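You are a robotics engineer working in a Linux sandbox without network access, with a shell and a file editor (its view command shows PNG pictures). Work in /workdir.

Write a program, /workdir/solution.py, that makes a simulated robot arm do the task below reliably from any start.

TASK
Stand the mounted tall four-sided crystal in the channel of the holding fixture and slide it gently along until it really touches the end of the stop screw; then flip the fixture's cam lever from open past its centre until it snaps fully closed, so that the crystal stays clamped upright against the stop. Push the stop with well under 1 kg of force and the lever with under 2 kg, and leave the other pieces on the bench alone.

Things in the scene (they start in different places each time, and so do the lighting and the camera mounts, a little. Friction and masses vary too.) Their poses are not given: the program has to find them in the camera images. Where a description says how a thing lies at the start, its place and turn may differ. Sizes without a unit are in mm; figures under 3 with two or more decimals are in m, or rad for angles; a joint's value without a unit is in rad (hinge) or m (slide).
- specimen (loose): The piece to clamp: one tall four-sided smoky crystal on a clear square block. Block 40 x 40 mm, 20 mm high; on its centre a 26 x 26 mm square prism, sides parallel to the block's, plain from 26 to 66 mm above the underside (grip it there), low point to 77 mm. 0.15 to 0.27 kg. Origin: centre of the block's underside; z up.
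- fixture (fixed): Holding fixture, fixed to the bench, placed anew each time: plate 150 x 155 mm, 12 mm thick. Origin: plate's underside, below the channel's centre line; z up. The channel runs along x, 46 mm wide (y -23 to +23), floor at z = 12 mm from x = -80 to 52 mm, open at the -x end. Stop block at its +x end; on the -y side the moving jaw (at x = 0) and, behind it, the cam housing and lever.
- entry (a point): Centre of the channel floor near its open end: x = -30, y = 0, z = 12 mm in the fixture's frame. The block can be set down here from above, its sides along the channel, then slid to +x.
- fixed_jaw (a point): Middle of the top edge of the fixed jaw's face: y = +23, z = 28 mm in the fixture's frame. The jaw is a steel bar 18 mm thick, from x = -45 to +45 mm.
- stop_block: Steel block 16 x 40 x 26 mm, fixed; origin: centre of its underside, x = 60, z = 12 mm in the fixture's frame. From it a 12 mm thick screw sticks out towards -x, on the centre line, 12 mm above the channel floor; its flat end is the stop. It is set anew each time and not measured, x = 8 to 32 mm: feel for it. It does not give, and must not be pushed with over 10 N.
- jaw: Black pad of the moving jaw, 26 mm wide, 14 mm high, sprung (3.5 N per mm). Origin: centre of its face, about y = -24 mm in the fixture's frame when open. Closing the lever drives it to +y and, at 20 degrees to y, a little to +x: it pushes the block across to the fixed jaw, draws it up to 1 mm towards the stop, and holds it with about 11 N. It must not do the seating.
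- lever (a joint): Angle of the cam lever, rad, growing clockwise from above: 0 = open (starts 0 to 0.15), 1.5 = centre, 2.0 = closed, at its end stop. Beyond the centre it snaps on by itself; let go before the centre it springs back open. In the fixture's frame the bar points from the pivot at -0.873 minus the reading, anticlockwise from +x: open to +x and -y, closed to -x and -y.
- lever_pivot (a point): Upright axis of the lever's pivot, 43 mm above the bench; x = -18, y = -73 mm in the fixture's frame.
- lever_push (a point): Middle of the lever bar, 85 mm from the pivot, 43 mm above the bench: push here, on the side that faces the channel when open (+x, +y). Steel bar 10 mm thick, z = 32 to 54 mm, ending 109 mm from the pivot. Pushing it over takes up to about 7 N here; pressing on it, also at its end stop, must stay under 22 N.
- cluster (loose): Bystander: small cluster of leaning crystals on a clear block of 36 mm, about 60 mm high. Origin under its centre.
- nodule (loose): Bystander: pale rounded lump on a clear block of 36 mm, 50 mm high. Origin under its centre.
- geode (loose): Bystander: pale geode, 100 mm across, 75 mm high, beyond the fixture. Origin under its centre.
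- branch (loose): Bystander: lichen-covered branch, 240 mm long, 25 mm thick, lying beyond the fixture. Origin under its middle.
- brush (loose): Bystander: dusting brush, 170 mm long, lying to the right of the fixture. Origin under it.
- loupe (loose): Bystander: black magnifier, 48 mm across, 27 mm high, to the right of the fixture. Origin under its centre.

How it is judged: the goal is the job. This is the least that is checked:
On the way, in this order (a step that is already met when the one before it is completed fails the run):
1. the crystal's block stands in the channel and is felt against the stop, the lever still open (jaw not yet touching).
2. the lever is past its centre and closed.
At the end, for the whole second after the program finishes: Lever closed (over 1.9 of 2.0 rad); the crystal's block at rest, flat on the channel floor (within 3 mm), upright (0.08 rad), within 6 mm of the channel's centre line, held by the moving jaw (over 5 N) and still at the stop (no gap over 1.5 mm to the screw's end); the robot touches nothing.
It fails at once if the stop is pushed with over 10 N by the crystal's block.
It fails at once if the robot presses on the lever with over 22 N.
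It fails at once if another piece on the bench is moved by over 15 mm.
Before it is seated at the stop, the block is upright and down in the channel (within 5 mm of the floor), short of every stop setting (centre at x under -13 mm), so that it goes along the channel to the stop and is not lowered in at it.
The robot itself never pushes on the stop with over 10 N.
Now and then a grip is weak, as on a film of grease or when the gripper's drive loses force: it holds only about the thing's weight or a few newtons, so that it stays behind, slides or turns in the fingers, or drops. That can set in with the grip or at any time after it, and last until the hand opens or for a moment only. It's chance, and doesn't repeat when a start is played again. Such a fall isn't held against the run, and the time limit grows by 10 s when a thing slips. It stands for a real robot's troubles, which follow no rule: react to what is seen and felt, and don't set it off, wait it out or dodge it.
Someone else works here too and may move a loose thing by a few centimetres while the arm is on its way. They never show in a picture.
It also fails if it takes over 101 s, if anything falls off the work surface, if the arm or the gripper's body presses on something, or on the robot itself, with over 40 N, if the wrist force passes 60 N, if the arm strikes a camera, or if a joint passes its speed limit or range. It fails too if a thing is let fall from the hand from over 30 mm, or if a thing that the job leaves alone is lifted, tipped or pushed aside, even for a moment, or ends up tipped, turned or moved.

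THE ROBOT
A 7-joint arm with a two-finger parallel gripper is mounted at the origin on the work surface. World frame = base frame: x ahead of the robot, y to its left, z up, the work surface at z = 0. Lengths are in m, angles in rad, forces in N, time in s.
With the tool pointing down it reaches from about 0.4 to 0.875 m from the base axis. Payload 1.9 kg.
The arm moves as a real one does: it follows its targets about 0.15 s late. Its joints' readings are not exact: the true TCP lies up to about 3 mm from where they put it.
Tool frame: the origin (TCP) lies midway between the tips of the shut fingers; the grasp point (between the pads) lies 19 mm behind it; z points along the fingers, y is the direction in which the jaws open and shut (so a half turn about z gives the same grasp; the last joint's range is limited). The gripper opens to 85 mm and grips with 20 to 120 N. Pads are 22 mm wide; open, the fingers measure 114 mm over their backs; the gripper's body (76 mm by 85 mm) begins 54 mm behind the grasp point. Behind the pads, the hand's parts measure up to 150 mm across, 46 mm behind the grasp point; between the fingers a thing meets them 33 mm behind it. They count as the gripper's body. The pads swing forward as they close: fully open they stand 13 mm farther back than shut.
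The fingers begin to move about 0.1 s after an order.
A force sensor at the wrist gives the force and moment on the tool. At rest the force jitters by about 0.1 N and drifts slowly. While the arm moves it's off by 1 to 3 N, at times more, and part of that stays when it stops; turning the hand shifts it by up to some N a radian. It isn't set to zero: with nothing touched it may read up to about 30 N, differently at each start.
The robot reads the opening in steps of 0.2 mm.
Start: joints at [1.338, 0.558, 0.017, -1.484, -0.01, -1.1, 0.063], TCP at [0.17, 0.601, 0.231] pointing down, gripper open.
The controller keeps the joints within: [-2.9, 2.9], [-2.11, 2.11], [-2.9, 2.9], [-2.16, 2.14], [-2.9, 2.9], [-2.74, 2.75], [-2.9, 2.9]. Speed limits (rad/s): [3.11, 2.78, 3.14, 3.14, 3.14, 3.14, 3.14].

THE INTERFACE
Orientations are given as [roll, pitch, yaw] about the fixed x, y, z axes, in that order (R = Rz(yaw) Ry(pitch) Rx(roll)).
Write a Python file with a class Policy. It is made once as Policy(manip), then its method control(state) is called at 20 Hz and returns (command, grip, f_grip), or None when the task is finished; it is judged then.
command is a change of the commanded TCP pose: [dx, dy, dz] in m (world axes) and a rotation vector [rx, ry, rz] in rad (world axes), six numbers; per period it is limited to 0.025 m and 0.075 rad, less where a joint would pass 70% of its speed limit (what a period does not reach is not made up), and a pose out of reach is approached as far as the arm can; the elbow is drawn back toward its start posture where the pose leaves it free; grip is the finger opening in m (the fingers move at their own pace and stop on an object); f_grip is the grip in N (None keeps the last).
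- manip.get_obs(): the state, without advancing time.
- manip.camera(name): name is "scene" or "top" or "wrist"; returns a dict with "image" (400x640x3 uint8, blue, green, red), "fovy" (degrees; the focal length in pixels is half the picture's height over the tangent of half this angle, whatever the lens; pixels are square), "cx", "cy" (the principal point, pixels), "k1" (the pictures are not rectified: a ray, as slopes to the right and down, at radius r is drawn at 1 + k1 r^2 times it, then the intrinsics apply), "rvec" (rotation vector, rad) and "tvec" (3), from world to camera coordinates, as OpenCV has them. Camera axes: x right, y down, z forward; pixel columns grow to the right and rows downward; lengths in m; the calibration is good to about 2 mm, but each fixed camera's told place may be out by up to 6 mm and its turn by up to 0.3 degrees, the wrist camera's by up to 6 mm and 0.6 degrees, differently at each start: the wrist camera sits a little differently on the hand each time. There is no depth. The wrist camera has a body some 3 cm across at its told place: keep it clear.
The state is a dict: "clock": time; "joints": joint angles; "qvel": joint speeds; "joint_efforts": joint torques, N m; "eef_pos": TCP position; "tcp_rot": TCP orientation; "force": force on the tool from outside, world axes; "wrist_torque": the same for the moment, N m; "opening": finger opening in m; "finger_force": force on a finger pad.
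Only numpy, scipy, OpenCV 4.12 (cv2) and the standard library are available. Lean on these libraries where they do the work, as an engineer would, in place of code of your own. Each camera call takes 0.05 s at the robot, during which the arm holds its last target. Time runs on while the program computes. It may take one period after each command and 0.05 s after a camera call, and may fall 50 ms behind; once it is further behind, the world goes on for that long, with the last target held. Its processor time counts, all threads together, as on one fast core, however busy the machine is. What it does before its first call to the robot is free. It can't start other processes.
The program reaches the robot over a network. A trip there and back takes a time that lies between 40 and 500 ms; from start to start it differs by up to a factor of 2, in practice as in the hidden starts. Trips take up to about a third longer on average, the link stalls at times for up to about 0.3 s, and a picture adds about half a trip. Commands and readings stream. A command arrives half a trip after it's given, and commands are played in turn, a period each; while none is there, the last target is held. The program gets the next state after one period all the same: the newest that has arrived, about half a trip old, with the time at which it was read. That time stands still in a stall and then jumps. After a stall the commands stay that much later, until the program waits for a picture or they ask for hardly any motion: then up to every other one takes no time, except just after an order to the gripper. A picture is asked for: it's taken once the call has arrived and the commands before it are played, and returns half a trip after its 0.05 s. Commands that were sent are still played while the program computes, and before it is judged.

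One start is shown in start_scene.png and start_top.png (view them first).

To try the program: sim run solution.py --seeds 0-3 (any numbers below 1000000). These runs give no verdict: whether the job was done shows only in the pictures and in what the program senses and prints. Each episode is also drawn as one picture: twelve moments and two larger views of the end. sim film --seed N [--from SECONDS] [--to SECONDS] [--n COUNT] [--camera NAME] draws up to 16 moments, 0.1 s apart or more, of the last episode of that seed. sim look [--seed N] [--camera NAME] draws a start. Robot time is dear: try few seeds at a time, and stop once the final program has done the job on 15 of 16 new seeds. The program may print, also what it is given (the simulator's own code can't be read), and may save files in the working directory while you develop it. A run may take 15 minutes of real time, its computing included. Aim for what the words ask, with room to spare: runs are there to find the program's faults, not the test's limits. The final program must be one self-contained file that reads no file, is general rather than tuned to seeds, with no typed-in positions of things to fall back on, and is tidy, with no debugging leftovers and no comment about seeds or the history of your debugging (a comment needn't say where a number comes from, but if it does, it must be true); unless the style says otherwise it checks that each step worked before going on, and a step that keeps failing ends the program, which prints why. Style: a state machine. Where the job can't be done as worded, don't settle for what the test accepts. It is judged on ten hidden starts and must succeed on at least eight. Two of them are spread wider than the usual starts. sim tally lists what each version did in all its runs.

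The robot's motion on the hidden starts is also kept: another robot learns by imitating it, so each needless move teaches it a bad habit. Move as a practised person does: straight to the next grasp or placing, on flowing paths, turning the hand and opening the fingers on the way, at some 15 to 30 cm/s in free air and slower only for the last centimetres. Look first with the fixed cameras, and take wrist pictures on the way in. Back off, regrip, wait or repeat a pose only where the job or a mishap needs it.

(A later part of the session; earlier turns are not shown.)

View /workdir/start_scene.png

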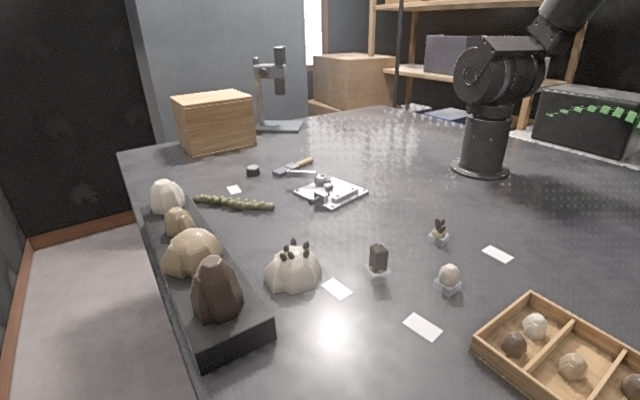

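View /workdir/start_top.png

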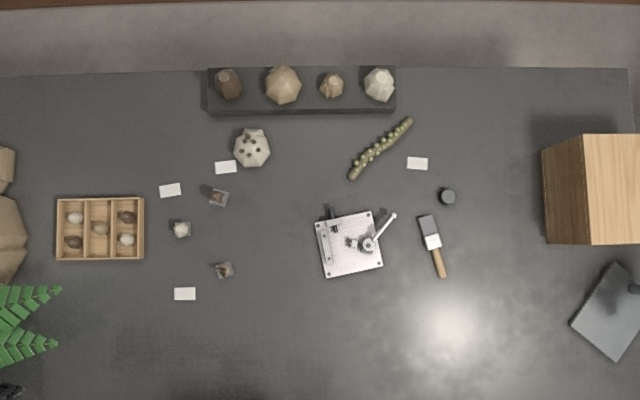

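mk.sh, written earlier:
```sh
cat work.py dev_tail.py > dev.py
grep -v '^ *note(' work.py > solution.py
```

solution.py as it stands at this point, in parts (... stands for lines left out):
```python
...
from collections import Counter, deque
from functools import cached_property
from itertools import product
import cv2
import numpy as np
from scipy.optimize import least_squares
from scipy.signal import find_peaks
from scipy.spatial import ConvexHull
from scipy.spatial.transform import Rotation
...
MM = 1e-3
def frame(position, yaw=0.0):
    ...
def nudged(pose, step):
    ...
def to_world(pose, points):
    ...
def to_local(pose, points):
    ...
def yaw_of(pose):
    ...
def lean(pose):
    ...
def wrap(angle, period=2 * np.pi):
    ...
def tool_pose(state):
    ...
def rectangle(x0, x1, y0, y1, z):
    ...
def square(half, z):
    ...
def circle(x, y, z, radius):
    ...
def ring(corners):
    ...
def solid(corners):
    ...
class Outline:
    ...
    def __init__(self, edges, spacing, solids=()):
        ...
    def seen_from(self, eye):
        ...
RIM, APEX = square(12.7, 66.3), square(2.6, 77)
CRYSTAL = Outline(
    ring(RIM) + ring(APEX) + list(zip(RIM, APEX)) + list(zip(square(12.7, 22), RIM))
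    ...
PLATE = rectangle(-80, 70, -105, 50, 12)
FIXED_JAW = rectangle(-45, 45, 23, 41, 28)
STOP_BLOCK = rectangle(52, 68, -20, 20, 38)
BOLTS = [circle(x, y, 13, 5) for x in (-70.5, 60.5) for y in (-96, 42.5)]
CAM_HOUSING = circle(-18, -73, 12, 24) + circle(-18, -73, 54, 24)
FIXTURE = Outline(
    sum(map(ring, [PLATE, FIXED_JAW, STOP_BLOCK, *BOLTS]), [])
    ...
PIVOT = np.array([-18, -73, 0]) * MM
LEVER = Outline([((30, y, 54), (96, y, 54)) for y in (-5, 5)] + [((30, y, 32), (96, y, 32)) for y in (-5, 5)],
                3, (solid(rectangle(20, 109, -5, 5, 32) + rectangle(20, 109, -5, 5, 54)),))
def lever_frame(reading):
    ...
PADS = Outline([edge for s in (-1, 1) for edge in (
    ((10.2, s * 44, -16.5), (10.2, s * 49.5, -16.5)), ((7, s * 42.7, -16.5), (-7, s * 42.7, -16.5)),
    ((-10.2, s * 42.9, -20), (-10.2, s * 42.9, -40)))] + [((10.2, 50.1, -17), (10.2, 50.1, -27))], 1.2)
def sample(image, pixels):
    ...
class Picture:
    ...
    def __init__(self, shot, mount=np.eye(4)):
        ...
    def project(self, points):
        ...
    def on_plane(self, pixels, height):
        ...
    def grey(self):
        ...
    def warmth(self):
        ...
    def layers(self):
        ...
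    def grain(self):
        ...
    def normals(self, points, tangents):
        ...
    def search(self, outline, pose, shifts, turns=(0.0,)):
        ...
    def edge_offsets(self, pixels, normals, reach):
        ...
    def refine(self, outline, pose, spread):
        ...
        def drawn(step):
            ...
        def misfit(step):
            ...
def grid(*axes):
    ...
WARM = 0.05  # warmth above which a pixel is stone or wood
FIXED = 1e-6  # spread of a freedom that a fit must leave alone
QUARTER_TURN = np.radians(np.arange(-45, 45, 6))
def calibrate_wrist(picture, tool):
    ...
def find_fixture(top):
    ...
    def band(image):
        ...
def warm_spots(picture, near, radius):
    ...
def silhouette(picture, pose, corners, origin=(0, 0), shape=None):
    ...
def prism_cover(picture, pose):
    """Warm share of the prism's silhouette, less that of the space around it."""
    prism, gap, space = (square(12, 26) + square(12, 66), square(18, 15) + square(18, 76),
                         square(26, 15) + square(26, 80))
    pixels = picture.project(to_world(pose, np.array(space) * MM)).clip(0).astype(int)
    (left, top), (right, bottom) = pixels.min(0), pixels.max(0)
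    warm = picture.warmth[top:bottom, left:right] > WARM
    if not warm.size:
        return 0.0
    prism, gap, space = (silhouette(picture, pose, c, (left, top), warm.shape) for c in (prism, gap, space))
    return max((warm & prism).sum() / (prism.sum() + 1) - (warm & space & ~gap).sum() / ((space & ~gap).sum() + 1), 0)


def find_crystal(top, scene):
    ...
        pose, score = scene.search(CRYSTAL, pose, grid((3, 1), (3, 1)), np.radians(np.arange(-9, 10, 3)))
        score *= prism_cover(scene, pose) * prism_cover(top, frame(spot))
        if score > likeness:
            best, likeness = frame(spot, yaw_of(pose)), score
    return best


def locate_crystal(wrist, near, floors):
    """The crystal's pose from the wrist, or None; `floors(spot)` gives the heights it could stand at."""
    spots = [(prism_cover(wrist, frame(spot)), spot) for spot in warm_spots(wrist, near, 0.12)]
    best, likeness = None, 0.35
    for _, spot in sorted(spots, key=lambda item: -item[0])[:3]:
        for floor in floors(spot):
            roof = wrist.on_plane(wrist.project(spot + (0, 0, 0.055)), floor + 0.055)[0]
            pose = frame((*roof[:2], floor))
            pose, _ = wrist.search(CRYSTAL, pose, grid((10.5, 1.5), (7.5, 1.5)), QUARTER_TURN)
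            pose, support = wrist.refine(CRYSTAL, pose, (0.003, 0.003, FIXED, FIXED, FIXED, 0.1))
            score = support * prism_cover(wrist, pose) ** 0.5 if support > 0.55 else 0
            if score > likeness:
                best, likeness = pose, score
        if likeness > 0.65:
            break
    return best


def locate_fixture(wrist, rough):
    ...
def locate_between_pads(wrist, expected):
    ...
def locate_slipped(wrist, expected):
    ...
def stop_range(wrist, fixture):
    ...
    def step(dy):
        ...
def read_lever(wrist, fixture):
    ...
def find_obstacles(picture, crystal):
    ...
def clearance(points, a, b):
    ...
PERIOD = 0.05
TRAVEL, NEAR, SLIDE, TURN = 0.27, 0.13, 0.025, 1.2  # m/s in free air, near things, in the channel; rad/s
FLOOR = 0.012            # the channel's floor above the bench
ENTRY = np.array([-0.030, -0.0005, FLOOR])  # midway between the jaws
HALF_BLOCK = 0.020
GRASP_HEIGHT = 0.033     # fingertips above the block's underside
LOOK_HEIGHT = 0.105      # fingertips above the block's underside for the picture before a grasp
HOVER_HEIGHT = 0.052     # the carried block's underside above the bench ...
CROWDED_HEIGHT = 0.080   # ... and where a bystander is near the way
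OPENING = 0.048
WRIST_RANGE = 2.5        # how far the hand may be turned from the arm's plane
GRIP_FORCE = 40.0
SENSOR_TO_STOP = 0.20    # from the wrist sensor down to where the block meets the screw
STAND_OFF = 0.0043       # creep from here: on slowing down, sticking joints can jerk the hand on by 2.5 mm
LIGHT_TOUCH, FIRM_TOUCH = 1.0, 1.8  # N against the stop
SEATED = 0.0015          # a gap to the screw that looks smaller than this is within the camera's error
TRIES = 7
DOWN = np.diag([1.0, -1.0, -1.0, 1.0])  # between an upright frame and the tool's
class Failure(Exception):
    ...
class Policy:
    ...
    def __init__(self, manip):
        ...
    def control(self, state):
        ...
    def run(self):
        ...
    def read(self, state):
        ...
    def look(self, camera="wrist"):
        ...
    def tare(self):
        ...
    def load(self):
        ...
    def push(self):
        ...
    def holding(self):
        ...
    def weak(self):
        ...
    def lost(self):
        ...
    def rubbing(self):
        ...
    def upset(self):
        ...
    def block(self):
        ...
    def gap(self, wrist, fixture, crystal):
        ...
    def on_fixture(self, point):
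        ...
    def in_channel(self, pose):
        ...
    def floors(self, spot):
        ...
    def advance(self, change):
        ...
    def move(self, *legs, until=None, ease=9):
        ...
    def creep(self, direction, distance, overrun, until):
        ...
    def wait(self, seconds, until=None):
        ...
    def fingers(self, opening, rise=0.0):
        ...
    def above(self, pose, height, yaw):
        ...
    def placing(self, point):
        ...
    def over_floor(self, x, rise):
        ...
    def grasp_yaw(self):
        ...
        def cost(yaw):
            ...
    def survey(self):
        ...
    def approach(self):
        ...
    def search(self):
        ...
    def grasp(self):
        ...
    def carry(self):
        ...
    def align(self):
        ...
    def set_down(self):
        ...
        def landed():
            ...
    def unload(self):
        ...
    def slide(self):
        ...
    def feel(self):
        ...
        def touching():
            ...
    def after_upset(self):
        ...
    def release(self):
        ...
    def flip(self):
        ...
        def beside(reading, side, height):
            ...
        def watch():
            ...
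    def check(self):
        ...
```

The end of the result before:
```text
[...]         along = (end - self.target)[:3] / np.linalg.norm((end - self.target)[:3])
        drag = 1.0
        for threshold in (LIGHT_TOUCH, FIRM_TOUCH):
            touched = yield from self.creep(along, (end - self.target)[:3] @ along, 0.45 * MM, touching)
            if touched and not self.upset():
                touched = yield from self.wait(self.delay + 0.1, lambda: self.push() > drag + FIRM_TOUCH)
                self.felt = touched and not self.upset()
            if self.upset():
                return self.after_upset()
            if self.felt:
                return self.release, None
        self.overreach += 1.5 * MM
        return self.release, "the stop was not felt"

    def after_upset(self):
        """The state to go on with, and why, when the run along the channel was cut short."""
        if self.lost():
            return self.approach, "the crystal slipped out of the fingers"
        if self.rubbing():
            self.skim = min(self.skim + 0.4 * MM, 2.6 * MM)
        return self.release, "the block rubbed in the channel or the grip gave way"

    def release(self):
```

```bash
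cd /workdir; python3 - <<'E'
import pickle,glob,time
import work_flat as W, solution as S, numpy as np
for f in sorted(glob.glob('data/start*')):
    d=pickle.load(open(f,'rb'));t=time.process_time();a=S.find_fixture(S.Picture(d['top']));t=time.process_time()-t;b=W.find_fixture(W.Picture(d['top']))
    print(round(np.abs(a-b).max(),5),round(np.degrees(S.yaw_of(a))),round(t,2),end=' | ')
E
echo; sim run solution.py --seeds 100-103
```

```text
0.0 -4 0.08 | 0.0 2 0.07 | 0.0 -12 0.09 | 0.0 3 0.07 | 0.0 -13 0.07 | 0.0 5 0.07 | 0.0 10 0.09 | 0.0 -9 0.07 | 0.0 4 0.08 | 0.0 -2 0.08 | 0.0 -1 0.07 | 0.0 -8 0.08 | 0.0 -13 0.08 | 0.0 -8 0.08 | 0.0 -4 0.07 | 0.0 8 0.07 | 
seed 100: ran (23.0 s, 0.47 s of it while the program computed)
  peaks (forces smoothed over 0.04 s; joint_speed as a share of its limit): {'wrist_N': 9.7, 'joint_speed': 0.23}
  printed:
    Done: the crystal is clamped against the stop.
seed 101: ran (24.22 s, 0.51 s of it while the program computed)
  peaks (forces smoothed over 0.04 s; joint_speed as a share of its limit): {'wrist_N': 9.69, 'joint_speed': 0.18}
  printed:
    Done: the crystal is clamped against the stop.
seed 102: ran (26.27 s, 0.42 s of it while the program computed)
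  peaks (forces smoothed over 0.04 s; joint_speed as a share of its limit): {'wrist_N': 9.77, 'joint_speed': 0.19}; upsets: ['specimen was moved 26 mm at 4.1 s']
  printed:
    Done: the crystal is clamped against the stop.
seed 103: ran (24.48 s, 0.47 s of it while the program computed)
  peaks (forces smoothed over 0.04 s; joint_speed as a share of its limit): {'wrist_N': 12.08, 'joint_speed': 0.24}; upsets: ['specimen was moved 18 mm at 3.5 s']
  printed:
    Done: the crystal is clamped against the stop.
seed 100 drawn, picture: /workdir/pics/film_59_100.png
seed 101 drawn, picture: /workdir/pics/film_59_101.png
seed 102 drawn, picture: /workdir/pics/film_59_102.png
seed 103 drawn, picture: /workdir/pics/film_59_103.png
4 run
```

View /workdir/pics/film_59_100.png

```bash
cd /workdir; sim run solution.py --seeds 104-107
```

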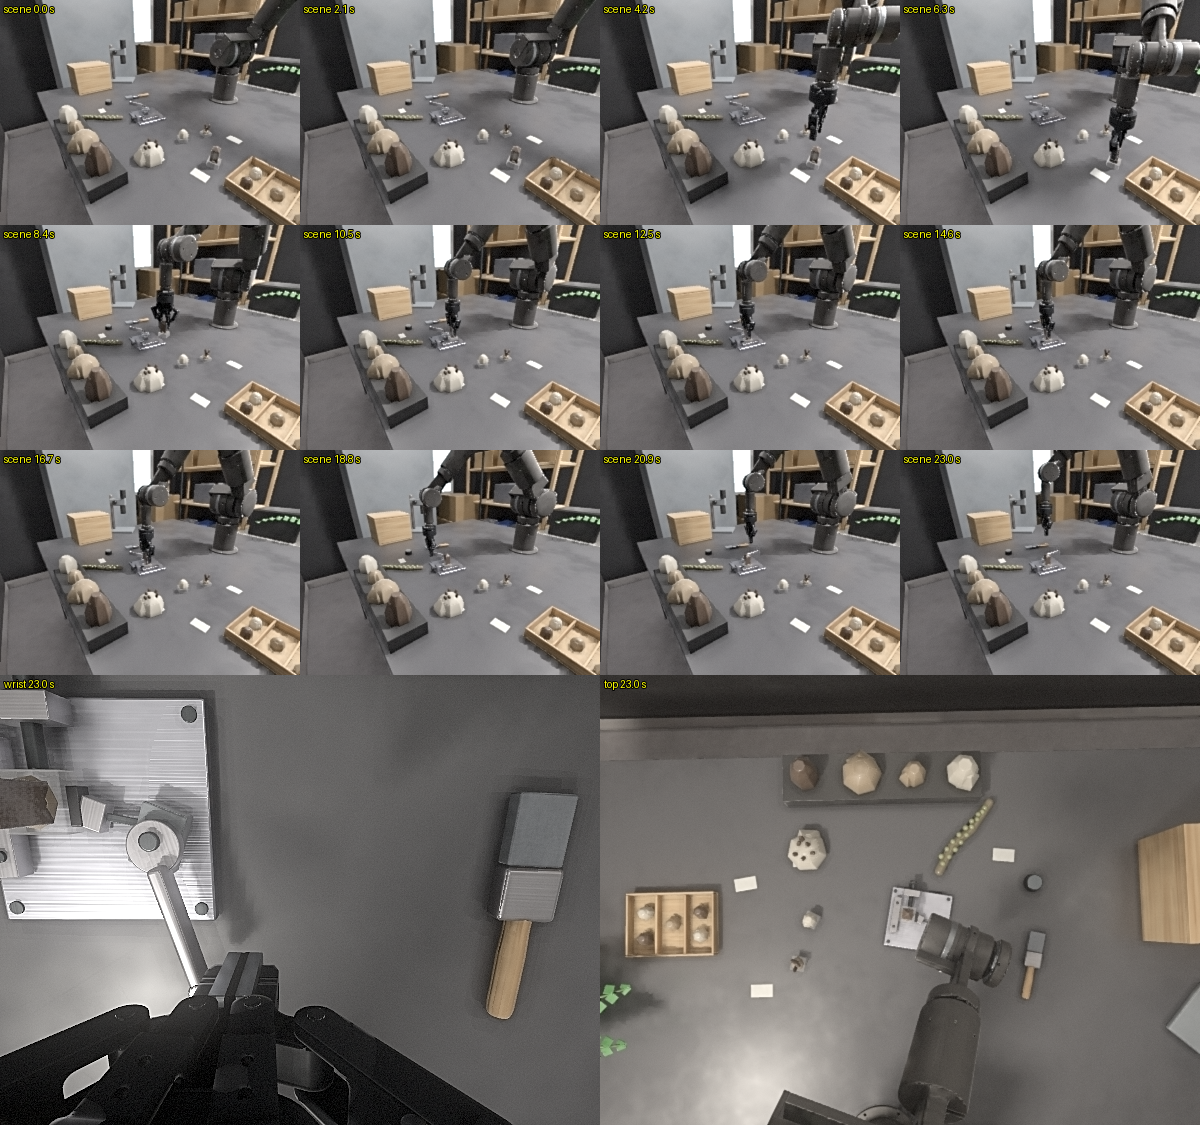

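```text
seed 104: ran (32.67 s, 0.57 s of it while the program computed)
  peaks (forces smoothed over 0.04 s; joint_speed as a share of its limit): {'wrist_N': 22.45, 'joint_speed': 0.15}
  printed:
    7.1 s: the crystal slipped out of the fingers
    12.3 s: the crystal is not held firmly
    Done: the crystal is clamped against the stop.
seed 105: ran (23.52 s, 0.56 s of it while the program computed)
  peaks (forces smoothed over 0.04 s; joint_speed as a share of its limit): {'wrist_N': 11.62, 'joint_speed': 0.17}; upsets: ['specimen was moved 29 mm at 3.8 s']
  printed:
    Done: the crystal is clamped against the stop.
seed 106: ran (25.67 s, 0.42 s of it while the program computed)
  peaks (forces smoothed over 0.04 s; joint_speed as a share of its limit): {'wrist_N': 11.13, 'joint_speed': 0.31}
  printed:
    Done: the crystal is clamped against the stop.
seed 107: ran (23.08 s, 0.48 s of it while the program computed)
  peaks (forces smoothed over 0.04 s; joint_speed as a share of its limit): {'wrist_N': 23.12, 'joint_speed': 0.16}
  printed:
    Done: the crystal is clamped against the stop.
seed 104 drawn, picture: /workdir/pics/film_63_104.png
seed 105 drawn, picture: /workdir/pics/film_63_105.png
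seed 106 drawn, picture: /workdir/pics/film_63_106.png
seed 107 drawn, picture: /workdir/pics/film_63_107.png
4 run
```

```bash
cd /workdir; sim film --seed 104 --from 5.5 --to 17 --n 16 --camera wrist; sim run solution.py --seeds 108-111
```

```text
picture: /workdir/pics/part_0_104.png
seed 108: ran (34.08 s, 0.57 s of it while the program computed)
  peaks (forces smoothed over 0.04 s; joint_speed as a share of its limit): {'wrist_N': 17.15, 'joint_speed': 0.4}; upsets: ['specimen was moved 27 mm at 3.9 s']
  printed:
    11.5 s: the crystal is not held firmly
    Done: the crystal is clamped against the stop.
seed 109: ran (12.12 s, 2.04 s of it while the program computed)
  peaks (forces smoothed over 0.04 s; joint_speed as a share of its limit): {'wrist_N': 0.12, 'joint_speed': 0.0}
  printed:
    1.6 s: cannot make out the crystal
    3.0 s: cannot make out the crystal
    4.5 s: cannot make out the crystal
    6.1 s: cannot make out the crystal
    7.6 s: cannot make out the crystal
    9.1 s: cannot make out the crystal
    10.6 s: cannot make out the crystal
    Stopped: 'survey' was tried 7 times; last trouble: cannot make out the crystal.
seed 110: ran (23.96 s, 0.55 s of it while the program computed)
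  peaks (forces smoothed over 0.04 s; joint_speed as a share of its limit): {'wrist_N': 22.49, 'joint_speed': 0.19}
  printed:
    Done: the crystal is clamped against the stop.
seed 111: ran (22.65 s, 0.57 s of it while the program computed)
  peaks (forces smoothed over 0.04 s; joint_speed as a share of its limit): {'wrist_N': 15.16, 'joint_speed': 0.16}
  printed:
    Done: the crystal is clamped against the stop.
seed 108 drawn, picture: /workdir/pics/film_67_108.png
seed 109 drawn, picture: /workdir/pics/film_67_109.png
seed 110 drawn, picture: /workdir/pics/film_67_110.png
seed 111 drawn, picture: /workdir/pics/film_67_111.png
4 run
```

View /workdir/pics/part_0_104.png

View /workdir/pics/film_67_109.png

```bash
cd /workdir; ls *.py data | head -80; grep -l "start_" *.py; sim look --help | head -20
```

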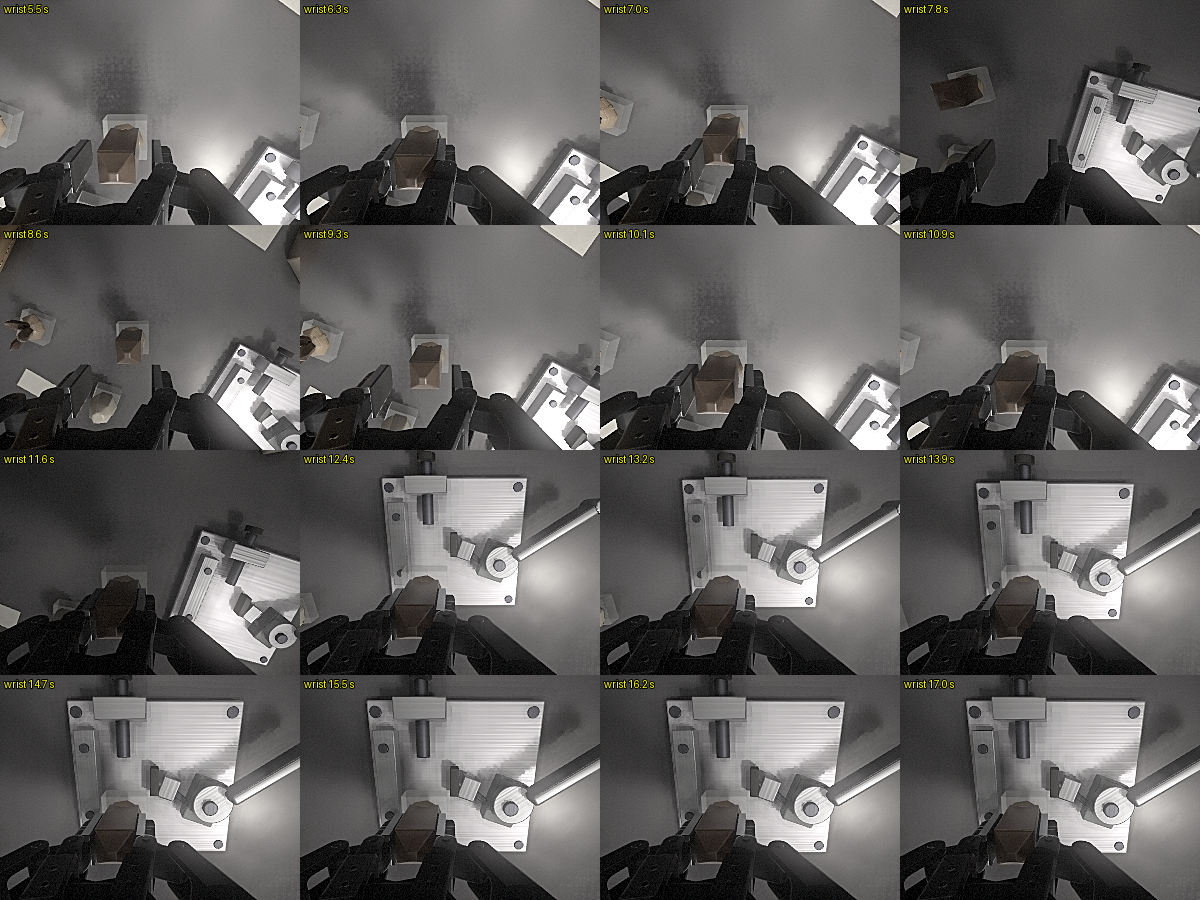

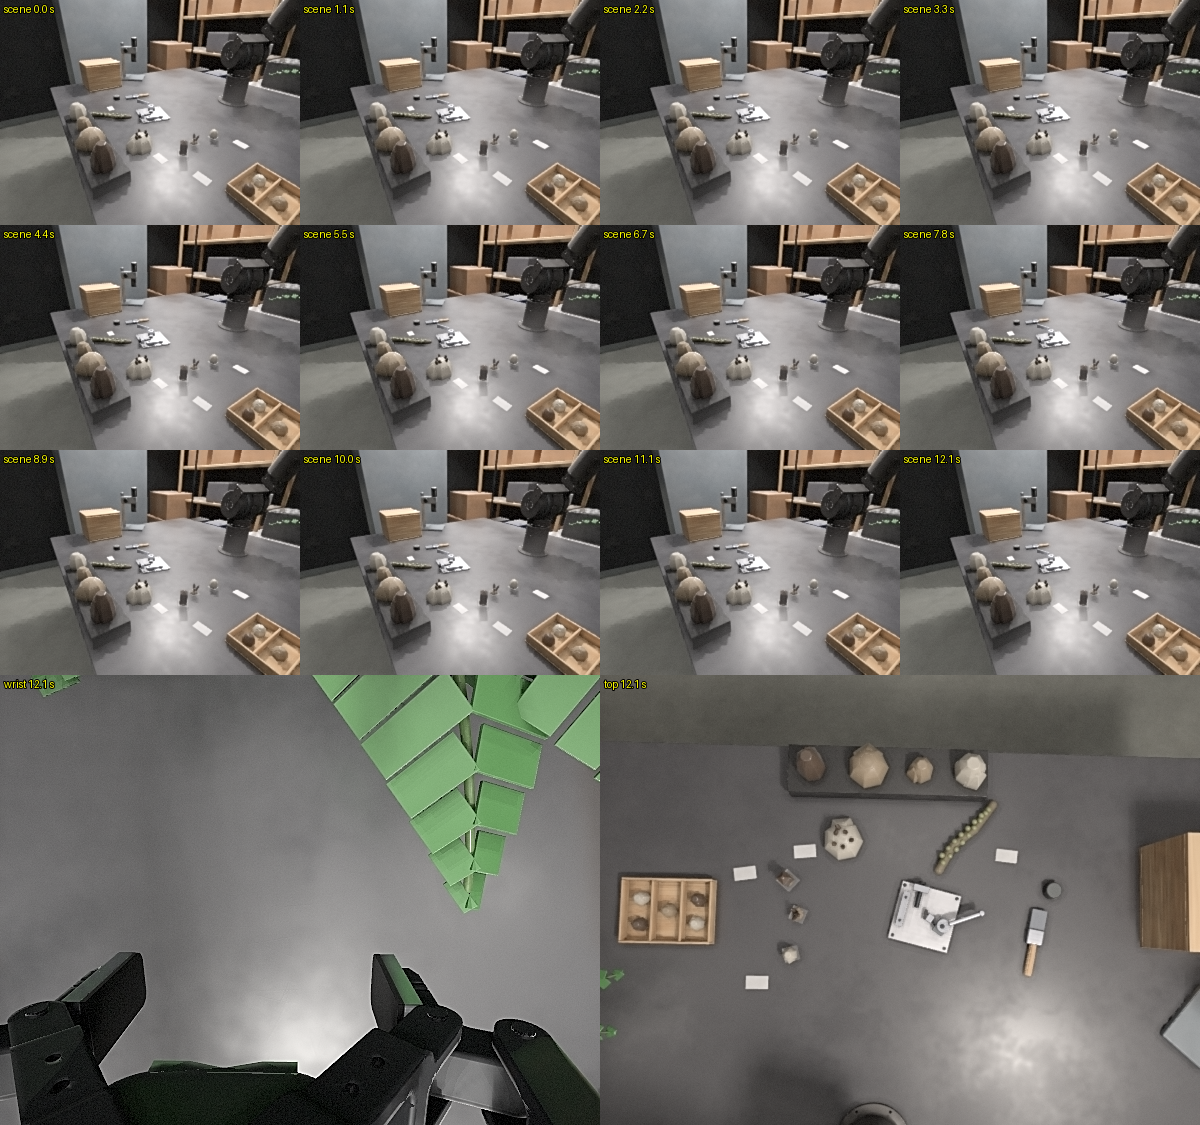

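```text
cam.py
dev.py
dev_tail.py
exp.py
exp2_tail.py
exp_tail.py
ff.py
inj1.py
inj2.py
inj_tail.py
kin.py
lg.py
probe0.py
probe1.py
pv.py
rv.py
solution.py
t.py
t10.py
t11.py
t12.py
t13.py
t2.py
t3.py
t4.py
t5.py
t6.py
t7.py
t8.py
t9.py
vision.py
work.py
work_flat.py

data:
exp.pkl
probe1.pkl
run_461_-58.pkl
run_472_52.pkl
run_474_-15.pkl
run_489_-57.pkl
run_495_-3.pkl
run_504_-127.pkl
run_520_-1.pkl
run_522_-8.pkl
run_525_-81.pkl
run_526_-127.pkl
run_538_-135.pkl
run_542_22.pkl
run_546_-165.pkl
run_551_-4.pkl
run_558_31.pkl
run_563_-129.pkl
run_577_-71.pkl
run_586_100.pkl
run_602_-77.pkl
run_605_-97.pkl
run_615_-161.pkl
run_620_-86.pkl
run_628_-6.pkl
run_631_4.pkl
run_638_30.pkl
run_649_-20.pkl
run_650_7.pkl
start_0_253714.pkl
start_10_587808.pkl
start_11_923581.pkl
start_12_441817.pkl
start_13_451220.pkl
start_14_989302.pkl
start_15_418063.pkl
start_16_784694.pkl
start_1_359922.pkl
start_3_260373.pkl
start_4_453753.pkl
start_5_875936.pkl
start_6_912709.pkl
start_7_5863.pkl
start_8_557592.pkl
start_9_970002.pkl
probe0.py
usage: sim look [-h] [--seed SEED] [--camera CAMERA]

options:
  -h, --help       show this help message and exit
  --seed SEED
  --camera CAMERA
```

```bash
cd /workdir; cat probe0.py; sim run probe0.py --seeds 109 | head -5; ls -t data | head -1
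```

```text
import numpy as np, pickle, time, os
class Policy:
    def __init__(s,m):
        s.m=m
    def control(s,st):
        d={n:s.m.camera(n) for n in ('top','scene','wrist')}
        d['st']=st
        k=len(os.listdir('/workdir/data'))
        pickle.dump(d,open(f'/workdir/data/start_{k}_{np.random.default_rng().integers(1e6)}.pkl','wb'))
        return None
seed 109: ran (2.58 s)
  peaks (forces smoothed over 0.04 s; joint_speed as a share of its limit): {'wrist_N': 0.12, 'joint_speed': 0.0}
1 run
start_45_978094.pkl
```

```bash
cd /workdir; cat > t14.py <<'E'
import pickle,glob,time,sys
from dev import *
fs=sorted(glob.glob('data/start*'),key=lambda f:int(f.split('_')[1]));A=[]
for f in fs:
    d=pickle.load(open(f,'rb'));top,scene=Picture(d['top']),Picture(d['scene'])
    spots=[(prism_cover(top,frame(s)),s) for s in warm_spots(top,np.zeros(2),.88)]
    spots=[(c*prism_cover(scene,frame(s))**.5,c,s) for c,s in spots if c>.2];o=[]
    for _,c,spot in sorted(spots,key=lambda i:-i[0])[:6]:
        pose,_=scene.search(CRYSTAL,frame(spot),grid((18,2),(18,2)),QUARTER_TURN[::2])
        pose,sc=scene.search(CRYSTAL,pose,grid((3,1),(3,1)),np.radians(np.arange(-9,10,3)))
        o.append((sc*c*prism_cover(scene,pose),*spot[:2],sc,c,prism_cover(scene,pose)))
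    print(f[11:13],len(spots),' | '.join('%.2f (%.2f %.2f) e%.2f t%.2f s%.2f'%x for x in sorted(o)[::-1][:3]))
def crop(p,c):
    x,y=p.project(np.array(c)).astype(int);im=p.image[y-50:y+50,x-70:x+70].astype('u1');w=(p.warmth[y-50:y+50,x-70:x+70]*1000+60).clip(0,255).astype('u1')
    return cv2.resize(np.hstack([im,np.dstack([w]*3)]),None,fx=5,fy=5,interpolation=cv2.INTER_CUBIC)
cv2.imwrite('m.png',np.vstack([crop(p,(.6,.2,.03)) for p in(top,scene)]))
E
python3 t14.py
```

View /workdir/m.png

```text
0_ 17 0.38 (0.63 0.32) e0.45 t0.90 s0.94 | 0.10 (0.51 0.34) e0.25 t0.74 s0.56 | 0.05 (0.51 0.22) e0.16 t0.76 s0.43
1_ 20 0.39 (0.62 0.36) e0.55 t0.74 s0.95 | 0.08 (0.58 0.18) e0.20 t0.82 s0.46 | 0.06 (0.48 0.19) e0.14 t0.74 s0.58
3_ 24 0.38 (0.62 0.08) e0.40 t0.96 s0.99 | 0.08 (0.45 0.16) e0.15 t0.90 s0.59 | 0.07 (0.50 0.28) e0.19 t0.73 s0.54
4_ 18 0.31 (0.51 0.24) e0.36 t0.95 s0.92 | 0.04 (0.51 0.32) e0.15 t0.73 s0.39 | 0.04 (0.78 0.12) e0.19 t0.53 s0.39
5_ 21 0.41 (0.53 0.28) e0.44 t0.93 s1.00 | 0.08 (0.49 0.17) e0.17 t0.84 s0.54 | 0.04 (0.80 0.16) e0.24 t0.50 s0.36
6_ 19 0.50 (0.62 0.31) e0.53 t0.97 s0.97 | 0.10 (0.42 0.15) e0.19 t0.86 s0.62 | 0.06 (0.60 0.21) e0.20 t0.75 s0.39
7_ 17 0.38 (0.57 0.21) e0.49 t0.97 s0.80 | 0.09 (0.42 0.21) e0.23 t0.79 s0.48 | 0.04 (0.77 0.16) e0.28 t0.43 s0.36
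8_ 26 0.38 (0.62 0.16) e0.46 t0.96 s0.87 | 0.07 (0.56 0.30) e0.17 t0.77 s0.57 | 0.06 (0.48 0.16) e0.17 t0.71 s0.52
9_ 19 0.35 (0.65 0.31) e0.48 t0.91 s0.80 | 0.05 (0.48 0.30) e0.16 t0.89 s0.38 | 0.03 (0.46 0.17) e0.09 t0.82 s0.44
10 21 0.41 (0.51 0.28) e0.48 t0.93 s0.92 | 0.10 (0.51 0.17) e0.22 t0.82 s0.58 | 0.09 (0.78 0.15) e0.33 t0.49 s0.53
11 23 0.42 (0.46 0.35) e0.48 t0.93 s0.95 | 0.09 (0.60 0.18) e0.22 t0.82 s0.51 | 0.06 (0.48 0.16) e0.20 t0.75 s0.42
12 26 0.38 (0.36 0.24) e0.42 t0.92 s0.97 | 0.13 (0.54 0.33) e0.25 t0.83 s0.60 | 0.04 (0.78 0.16) e0.21 t0.47 s0.41
13 22 0.34 (0.53 0.11) e0.41 t0.90 s0.91 | 0.11 (0.53 0.33) e0.21 t0.82 s0.66 | 0.03 (0.74 0.15) e0.19 t0.49 s0.29
14 21 0.35 (0.44 0.32) e0.41 t0.86 s0.98 | 0.10 (0.59 0.22) e0.22 t0.73 s0.62 | 0.06 (0.53 0.30) e0.20 t0.69 s0.47
15 23 0.39 (0.52 0.12) e0.42 t0.98 s0.94 | 0.07 (0.56 0.34) e0.16 t0.87 s0.51 | 0.06 (0.46 0.18) e0.16 t0.93 s0.37
16 23 0.40 (0.40 0.21) e0.44 t0.95 s0.97 | 0.09 (0.60 0.16) e0.19 t0.84 s0.56 | 0.07 (0.56 0.29) e0.15 t0.86 s0.52
45 21 0.08 (0.64 0.22) e0.41 t0.92 s0.20 | 0.04 (0.73 0.11) e0.20 t0.47 s0.45 | 0.04 (0.46 0.20) e0.10 t0.90 s0.42
```

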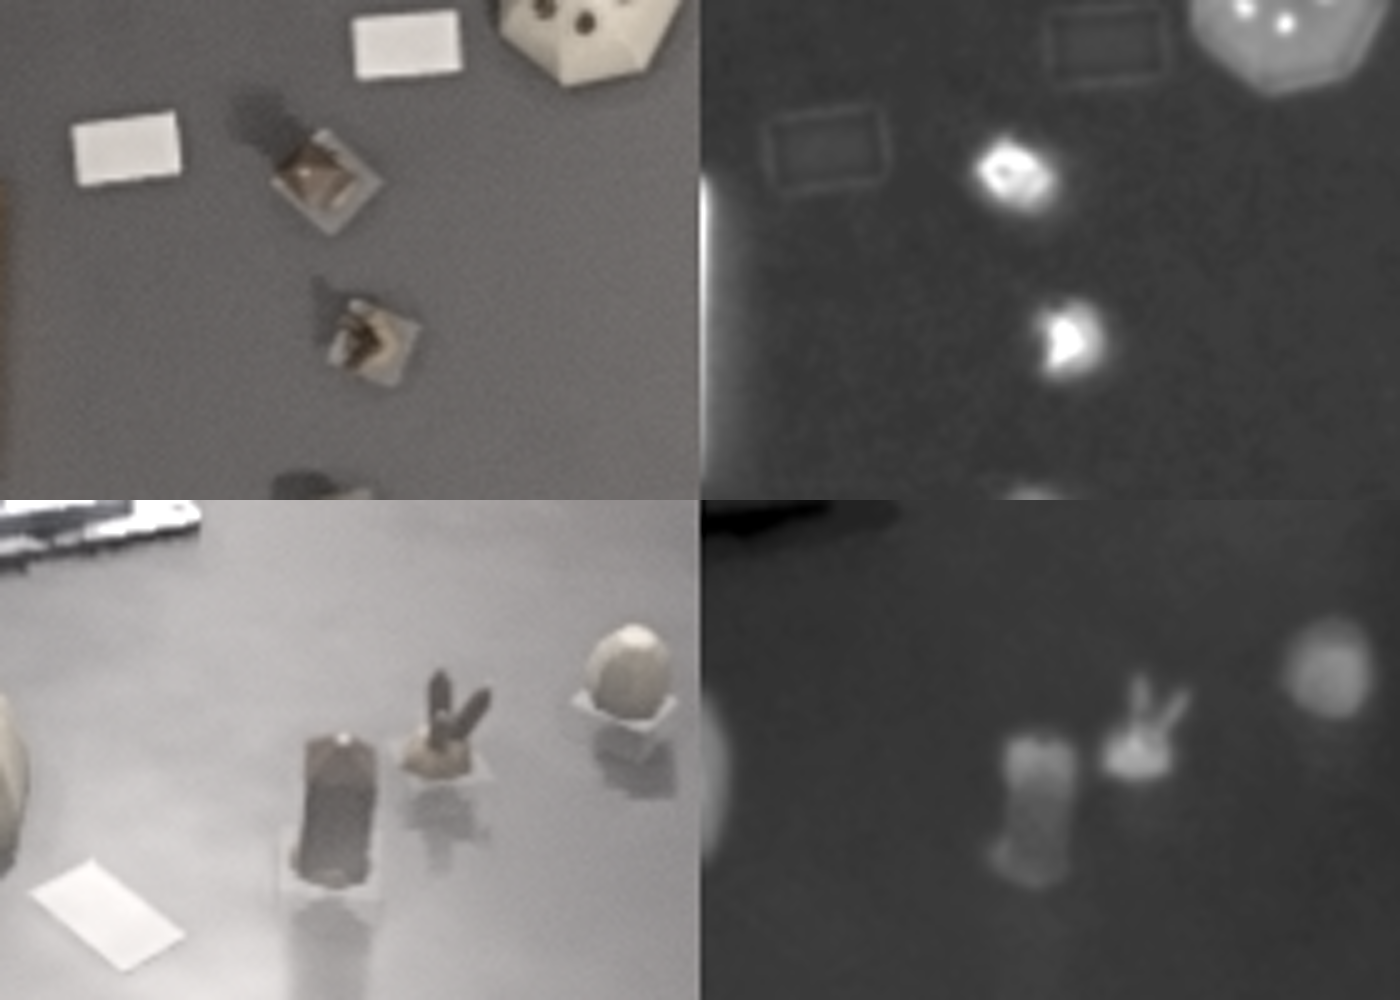

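```bash
cd /workdir; python3 - <<'E'
s=open('work.py').read()
a=s.index('    warm = picture.warmth[top:bottom');b=s.index('def locate_crystal')
s=s[:a]+'''    warmth = picture.warmth[top:bottom, left:right]
    if not warmth.size:
        return 0.0
    prism, gap, space = (silhouette(picture, pose, c, (left, top), warmth.shape) for c in (prism, gap, space))
    if not prism.any():
        return 0.0
    warm = warmth > np.clip(np.median(warmth[prism]) / 2, WARM / 3, WARM)  # glare shining through pales the crystal
    space &= ~gap
    return max(warm[prism].mean() - (warm & space).sum() / (space.sum() + 1), 0)


def find_crystal(top, scene):
    """The standing crystal's rough pose, or None: placed from above and told from its neighbours from the side."""
    spots = [(prism_cover(top, frame(spot)), spot) for spot in warm_spots(top, np.zeros(2), 0.88)]
    spots = [(cover * (0.3 + prism_cover(scene, frame(spot))), spot) for cover, spot in spots if cover > 0.2]
    best, likeness = None, 0.17
    for _, spot in sorted(spots, key=lambda item: -item[0])[:4]:
        pose, _ = scene.search(CRYSTAL, frame(spot), grid((18, 2), (18, 2)), QUARTER_TURN[::2])
        pose, score = scene.search(CRYSTAL, pose, grid((3, 1), (3, 1)), np.radians(np.arange(-9, 10, 3)))
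        score *= prism_cover(top, frame(spot)) * (0.3 + 0.7 * prism_cover(scene, pose))
        note("candidate", spot, score)
        if score > likeness:
            best, likeness = frame(spot, yaw_of(pose)), score
    return best


'''+s[b:]
open('work.py','w').write(s)
E
sh mk.sh; sim run probe0.py --seeds 200-223 | grep -c ran
cat > t15.py <<'E'
import pickle,glob,time,sys,dev
from dev import *
fs=sorted(glob.glob('data/start*'),key=lambda f:int(f.split('_')[1]));A=[]
for f in fs:
    d=pickle.load(open(f,'rb'));top,scene=Picture(d['top']),Picture(d['scene']);o=[];dev.note=lambda *a:o.append(a)
    c=find_crystal(top,scene);fx=find_fixture(top);_,su=top.refine(FIXTURE,fx,(.001,.001,FIXED,FIXED,FIXED,.01))
    w=Picture(d['wrist']);tool=tool_pose(d['st']);m=calibrate_wrist(w,tool)
    seen,_=w.search(PADS,tool,grid((9,.75),(9,.75),(8,2))@tool[:3,:3].T);_,ps=w.refine(PADS,seen,(.002,.002,.003,FIXED,FIXED,.005))
    sc=[x[2] for x in o];print(f[11:13],'rank',np.argmax(sc),np.sort(sc)[::-1][:2].round(2),'fixture %.2f yaw %.0f pads %.2f'%(su,np.degrees(yaw_of(fx)),ps),None if m is None else (m[:3,3]*1e3).round(1))
    if c is not None:
        x,y=scene.project(c[:3,3]+[0,0,.04]).astype(int);A.append(cv2.resize(scene.image[y-35:y+35,x-30:x+30].astype('u1'),None,fx=2.5,fy=2.5))
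A+=[A[0]*0]*(-len(A)%11);cv2.imwrite('m.png',np.vstack([np.hstack(A[i:i+11]) for i in range(0,len(A),11)]))
E
python3 t15.py
```

View /workdir/m.png

```text
24
0_ rank 0 [0.39 0.14] fixture 0.88 yaw -4 pads 0.95 [-2.4 -4.1  1. ]
1_ rank 0 [0.4  0.13] fixture 0.90 yaw 4 pads 0.97 [ 3.4 -3.1  0.1]
3_ rank 0 [0.39 0.12] fixture 0.86 yaw -2 pads 0.97 [-2.7 -4.8 -2.6]
4_ rank 0 [0.33 0.08] fixture 0.86 yaw -1 pads 0.93 [-0.6  1.9 -4.3]
5_ rank 0 [0.41 0.1 ] fixture 0.91 yaw -8 pads 0.96 [-1.1 -0.8  3. ]
6_ rank 0 [0.51 0.12] fixture 0.88 yaw -13 pads 0.88 [-2.5  4.4 -1.9]
7_ rank 0 [0.41 0.14] fixture 0.85 yaw -8 pads 0.97 [ 1.1 -1.1  0.9]
8_ rank 0 [0.4  0.12] fixture 0.91 yaw -4 pads 0.95 [-2.5 -1.9  4.3]
9_ rank 0 [0.41 0.1 ] fixture 0.89 yaw 8 pads 0.96 [ 0.4 -2.4  0.4]
10 rank 0 [0.43 0.14] fixture 0.90 yaw 2 pads 0.93 [-3.6 -1.1  1.2]
11 rank 0 [0.43 0.13] fixture 0.86 yaw -12 pads 0.97 [ 3.2 -3.1 -3.7]
12 rank 0 [0.38 0.15] fixture 0.90 yaw 3 pads 0.97 [-0.7  0.4  4.1]
13 rank 0 [0.35 0.14] fixture 0.88 yaw -13 pads 0.99 [-3.2 -4.7 -3.9]
14 rank 0 [0.35 0.13] fixture 0.90 yaw 5 pads 0.97 [-4.4 -1.5  1.6]
15 rank 0 [0.4  0.11] fixture 0.93 yaw 10 pads 1.00 [-2.3 -3.3  0.4]
16 rank 0 [0.41 0.14] fixture 0.94 yaw -9 pads 0.95 [ 4.4 -0.6  3.7]
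45 rank 0 [0.34 0.08] fixture 0.88 yaw -14 pads 0.93 [-7.1  0.9  0.6]
46 rank 0 [0.42 0.14] fixture 0.88 yaw 3 pads 0.97 [-0.7 -0.5 -3. ]
47 rank 0 [0.4  0.07] fixture 0.82 yaw 5 pads 0.89 [ 1.7 -4.3 -3.8]
48 rank 1 [0.3  0.12] fixture 0.92 yaw 4 pads 0.95 [-1.7 -0.4 -6.4]
49 rank 0 [0.36 0.1 ] fixture 0.81 yaw 12 pads 0.96 [ 1.4  1.3 -1.8]
50 rank 0 [0.4  0.11] fixture 0.85 yaw 4 pads 1.00 [1.7 3.4 2.9]
51 rank 0 [0.41 0.18] fixture 0.92 yaw -14 pads 0.96 [ 1.  -0.8 -2.3]
52 rank 0 [0.39 0.13] fixture 0.89 yaw -12 pads 1.00 [2.5 4.2 1.3]
53 rank 0 [0.31 0.13] fixture 0.85 yaw 13 pads 0.92 [ 0.1  2.3 -1.8]
54 rank 0 [0.3  0.11] fixture 0.86 yaw -8 pads 0.93 [-4.2  0.7  3.3]
55 rank 0 [0.28 0.1 ] fixture 0.90 yaw 4 pads 0.93 [-0.6  1.7  0.4]
56 rank 0 [0.43 0.15] fixture 0.86 yaw 3 pads 0.99 [-4.  -4.1 -1.6]
57 rank 0 [0.52 0.13] fixture 0.93 yaw -14 pads 0.97 [ 0.5 -1.5  2.1]
58 rank 0 [0.51 0.2 ] fixture 0.92 yaw 8 pads 0.97 [-2.1 -2.1  0.4]
59 rank 0 [0.43 0.11] fixture 0.86 yaw -9 pads 0.95 [-2.8  1.8 -1. ]
60 rank 0 [0.36 0.15] fixture 0.90 yaw 6 pads 0.92 [-0.6  1.3 -1.6]
61 rank 0 [0.37 0.19] fixture 0.90 yaw 8 pads 0.93 [ 2.3 -6.5 -0.3]
62 rank 0 [0.21 0.14] fixture 0.82 yaw 5 pads 0.97 [-3.1 -1.5 -2.2]
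63 rank 0 [0.42 0.15] fixture 0.86 yaw 3 pads 0.88 [-3.9  3.2 -3.2]
64 rank 0 [0.49 0.15] fixture 0.89 yaw 4 pads 0.93 [-4.4  0.5 -2.3]
65 rank 0 [0.36 0.14] fixture 0.81 yaw 4 pads 0.97 [-2.4 -0.3  2. ]
66 rank 0 [0.31 0.11] fixture 0.87 yaw -5 pads 0.99 [ 3.   1.1 -1.6]
67 rank 0 [0.39 0.15] fixture 0.92 yaw -5 pads 0.97 [-1.6 -3.  -3.7]
68 rank 0 [0.38 0.11] fixture 0.87 yaw 4 pads 0.95 [0.3 2.1 0.5]
69 rank 0 [0.41 0.16] fixture 0.92 yaw -7 pads 1.00 [-5.  -4.3  0.8]
```

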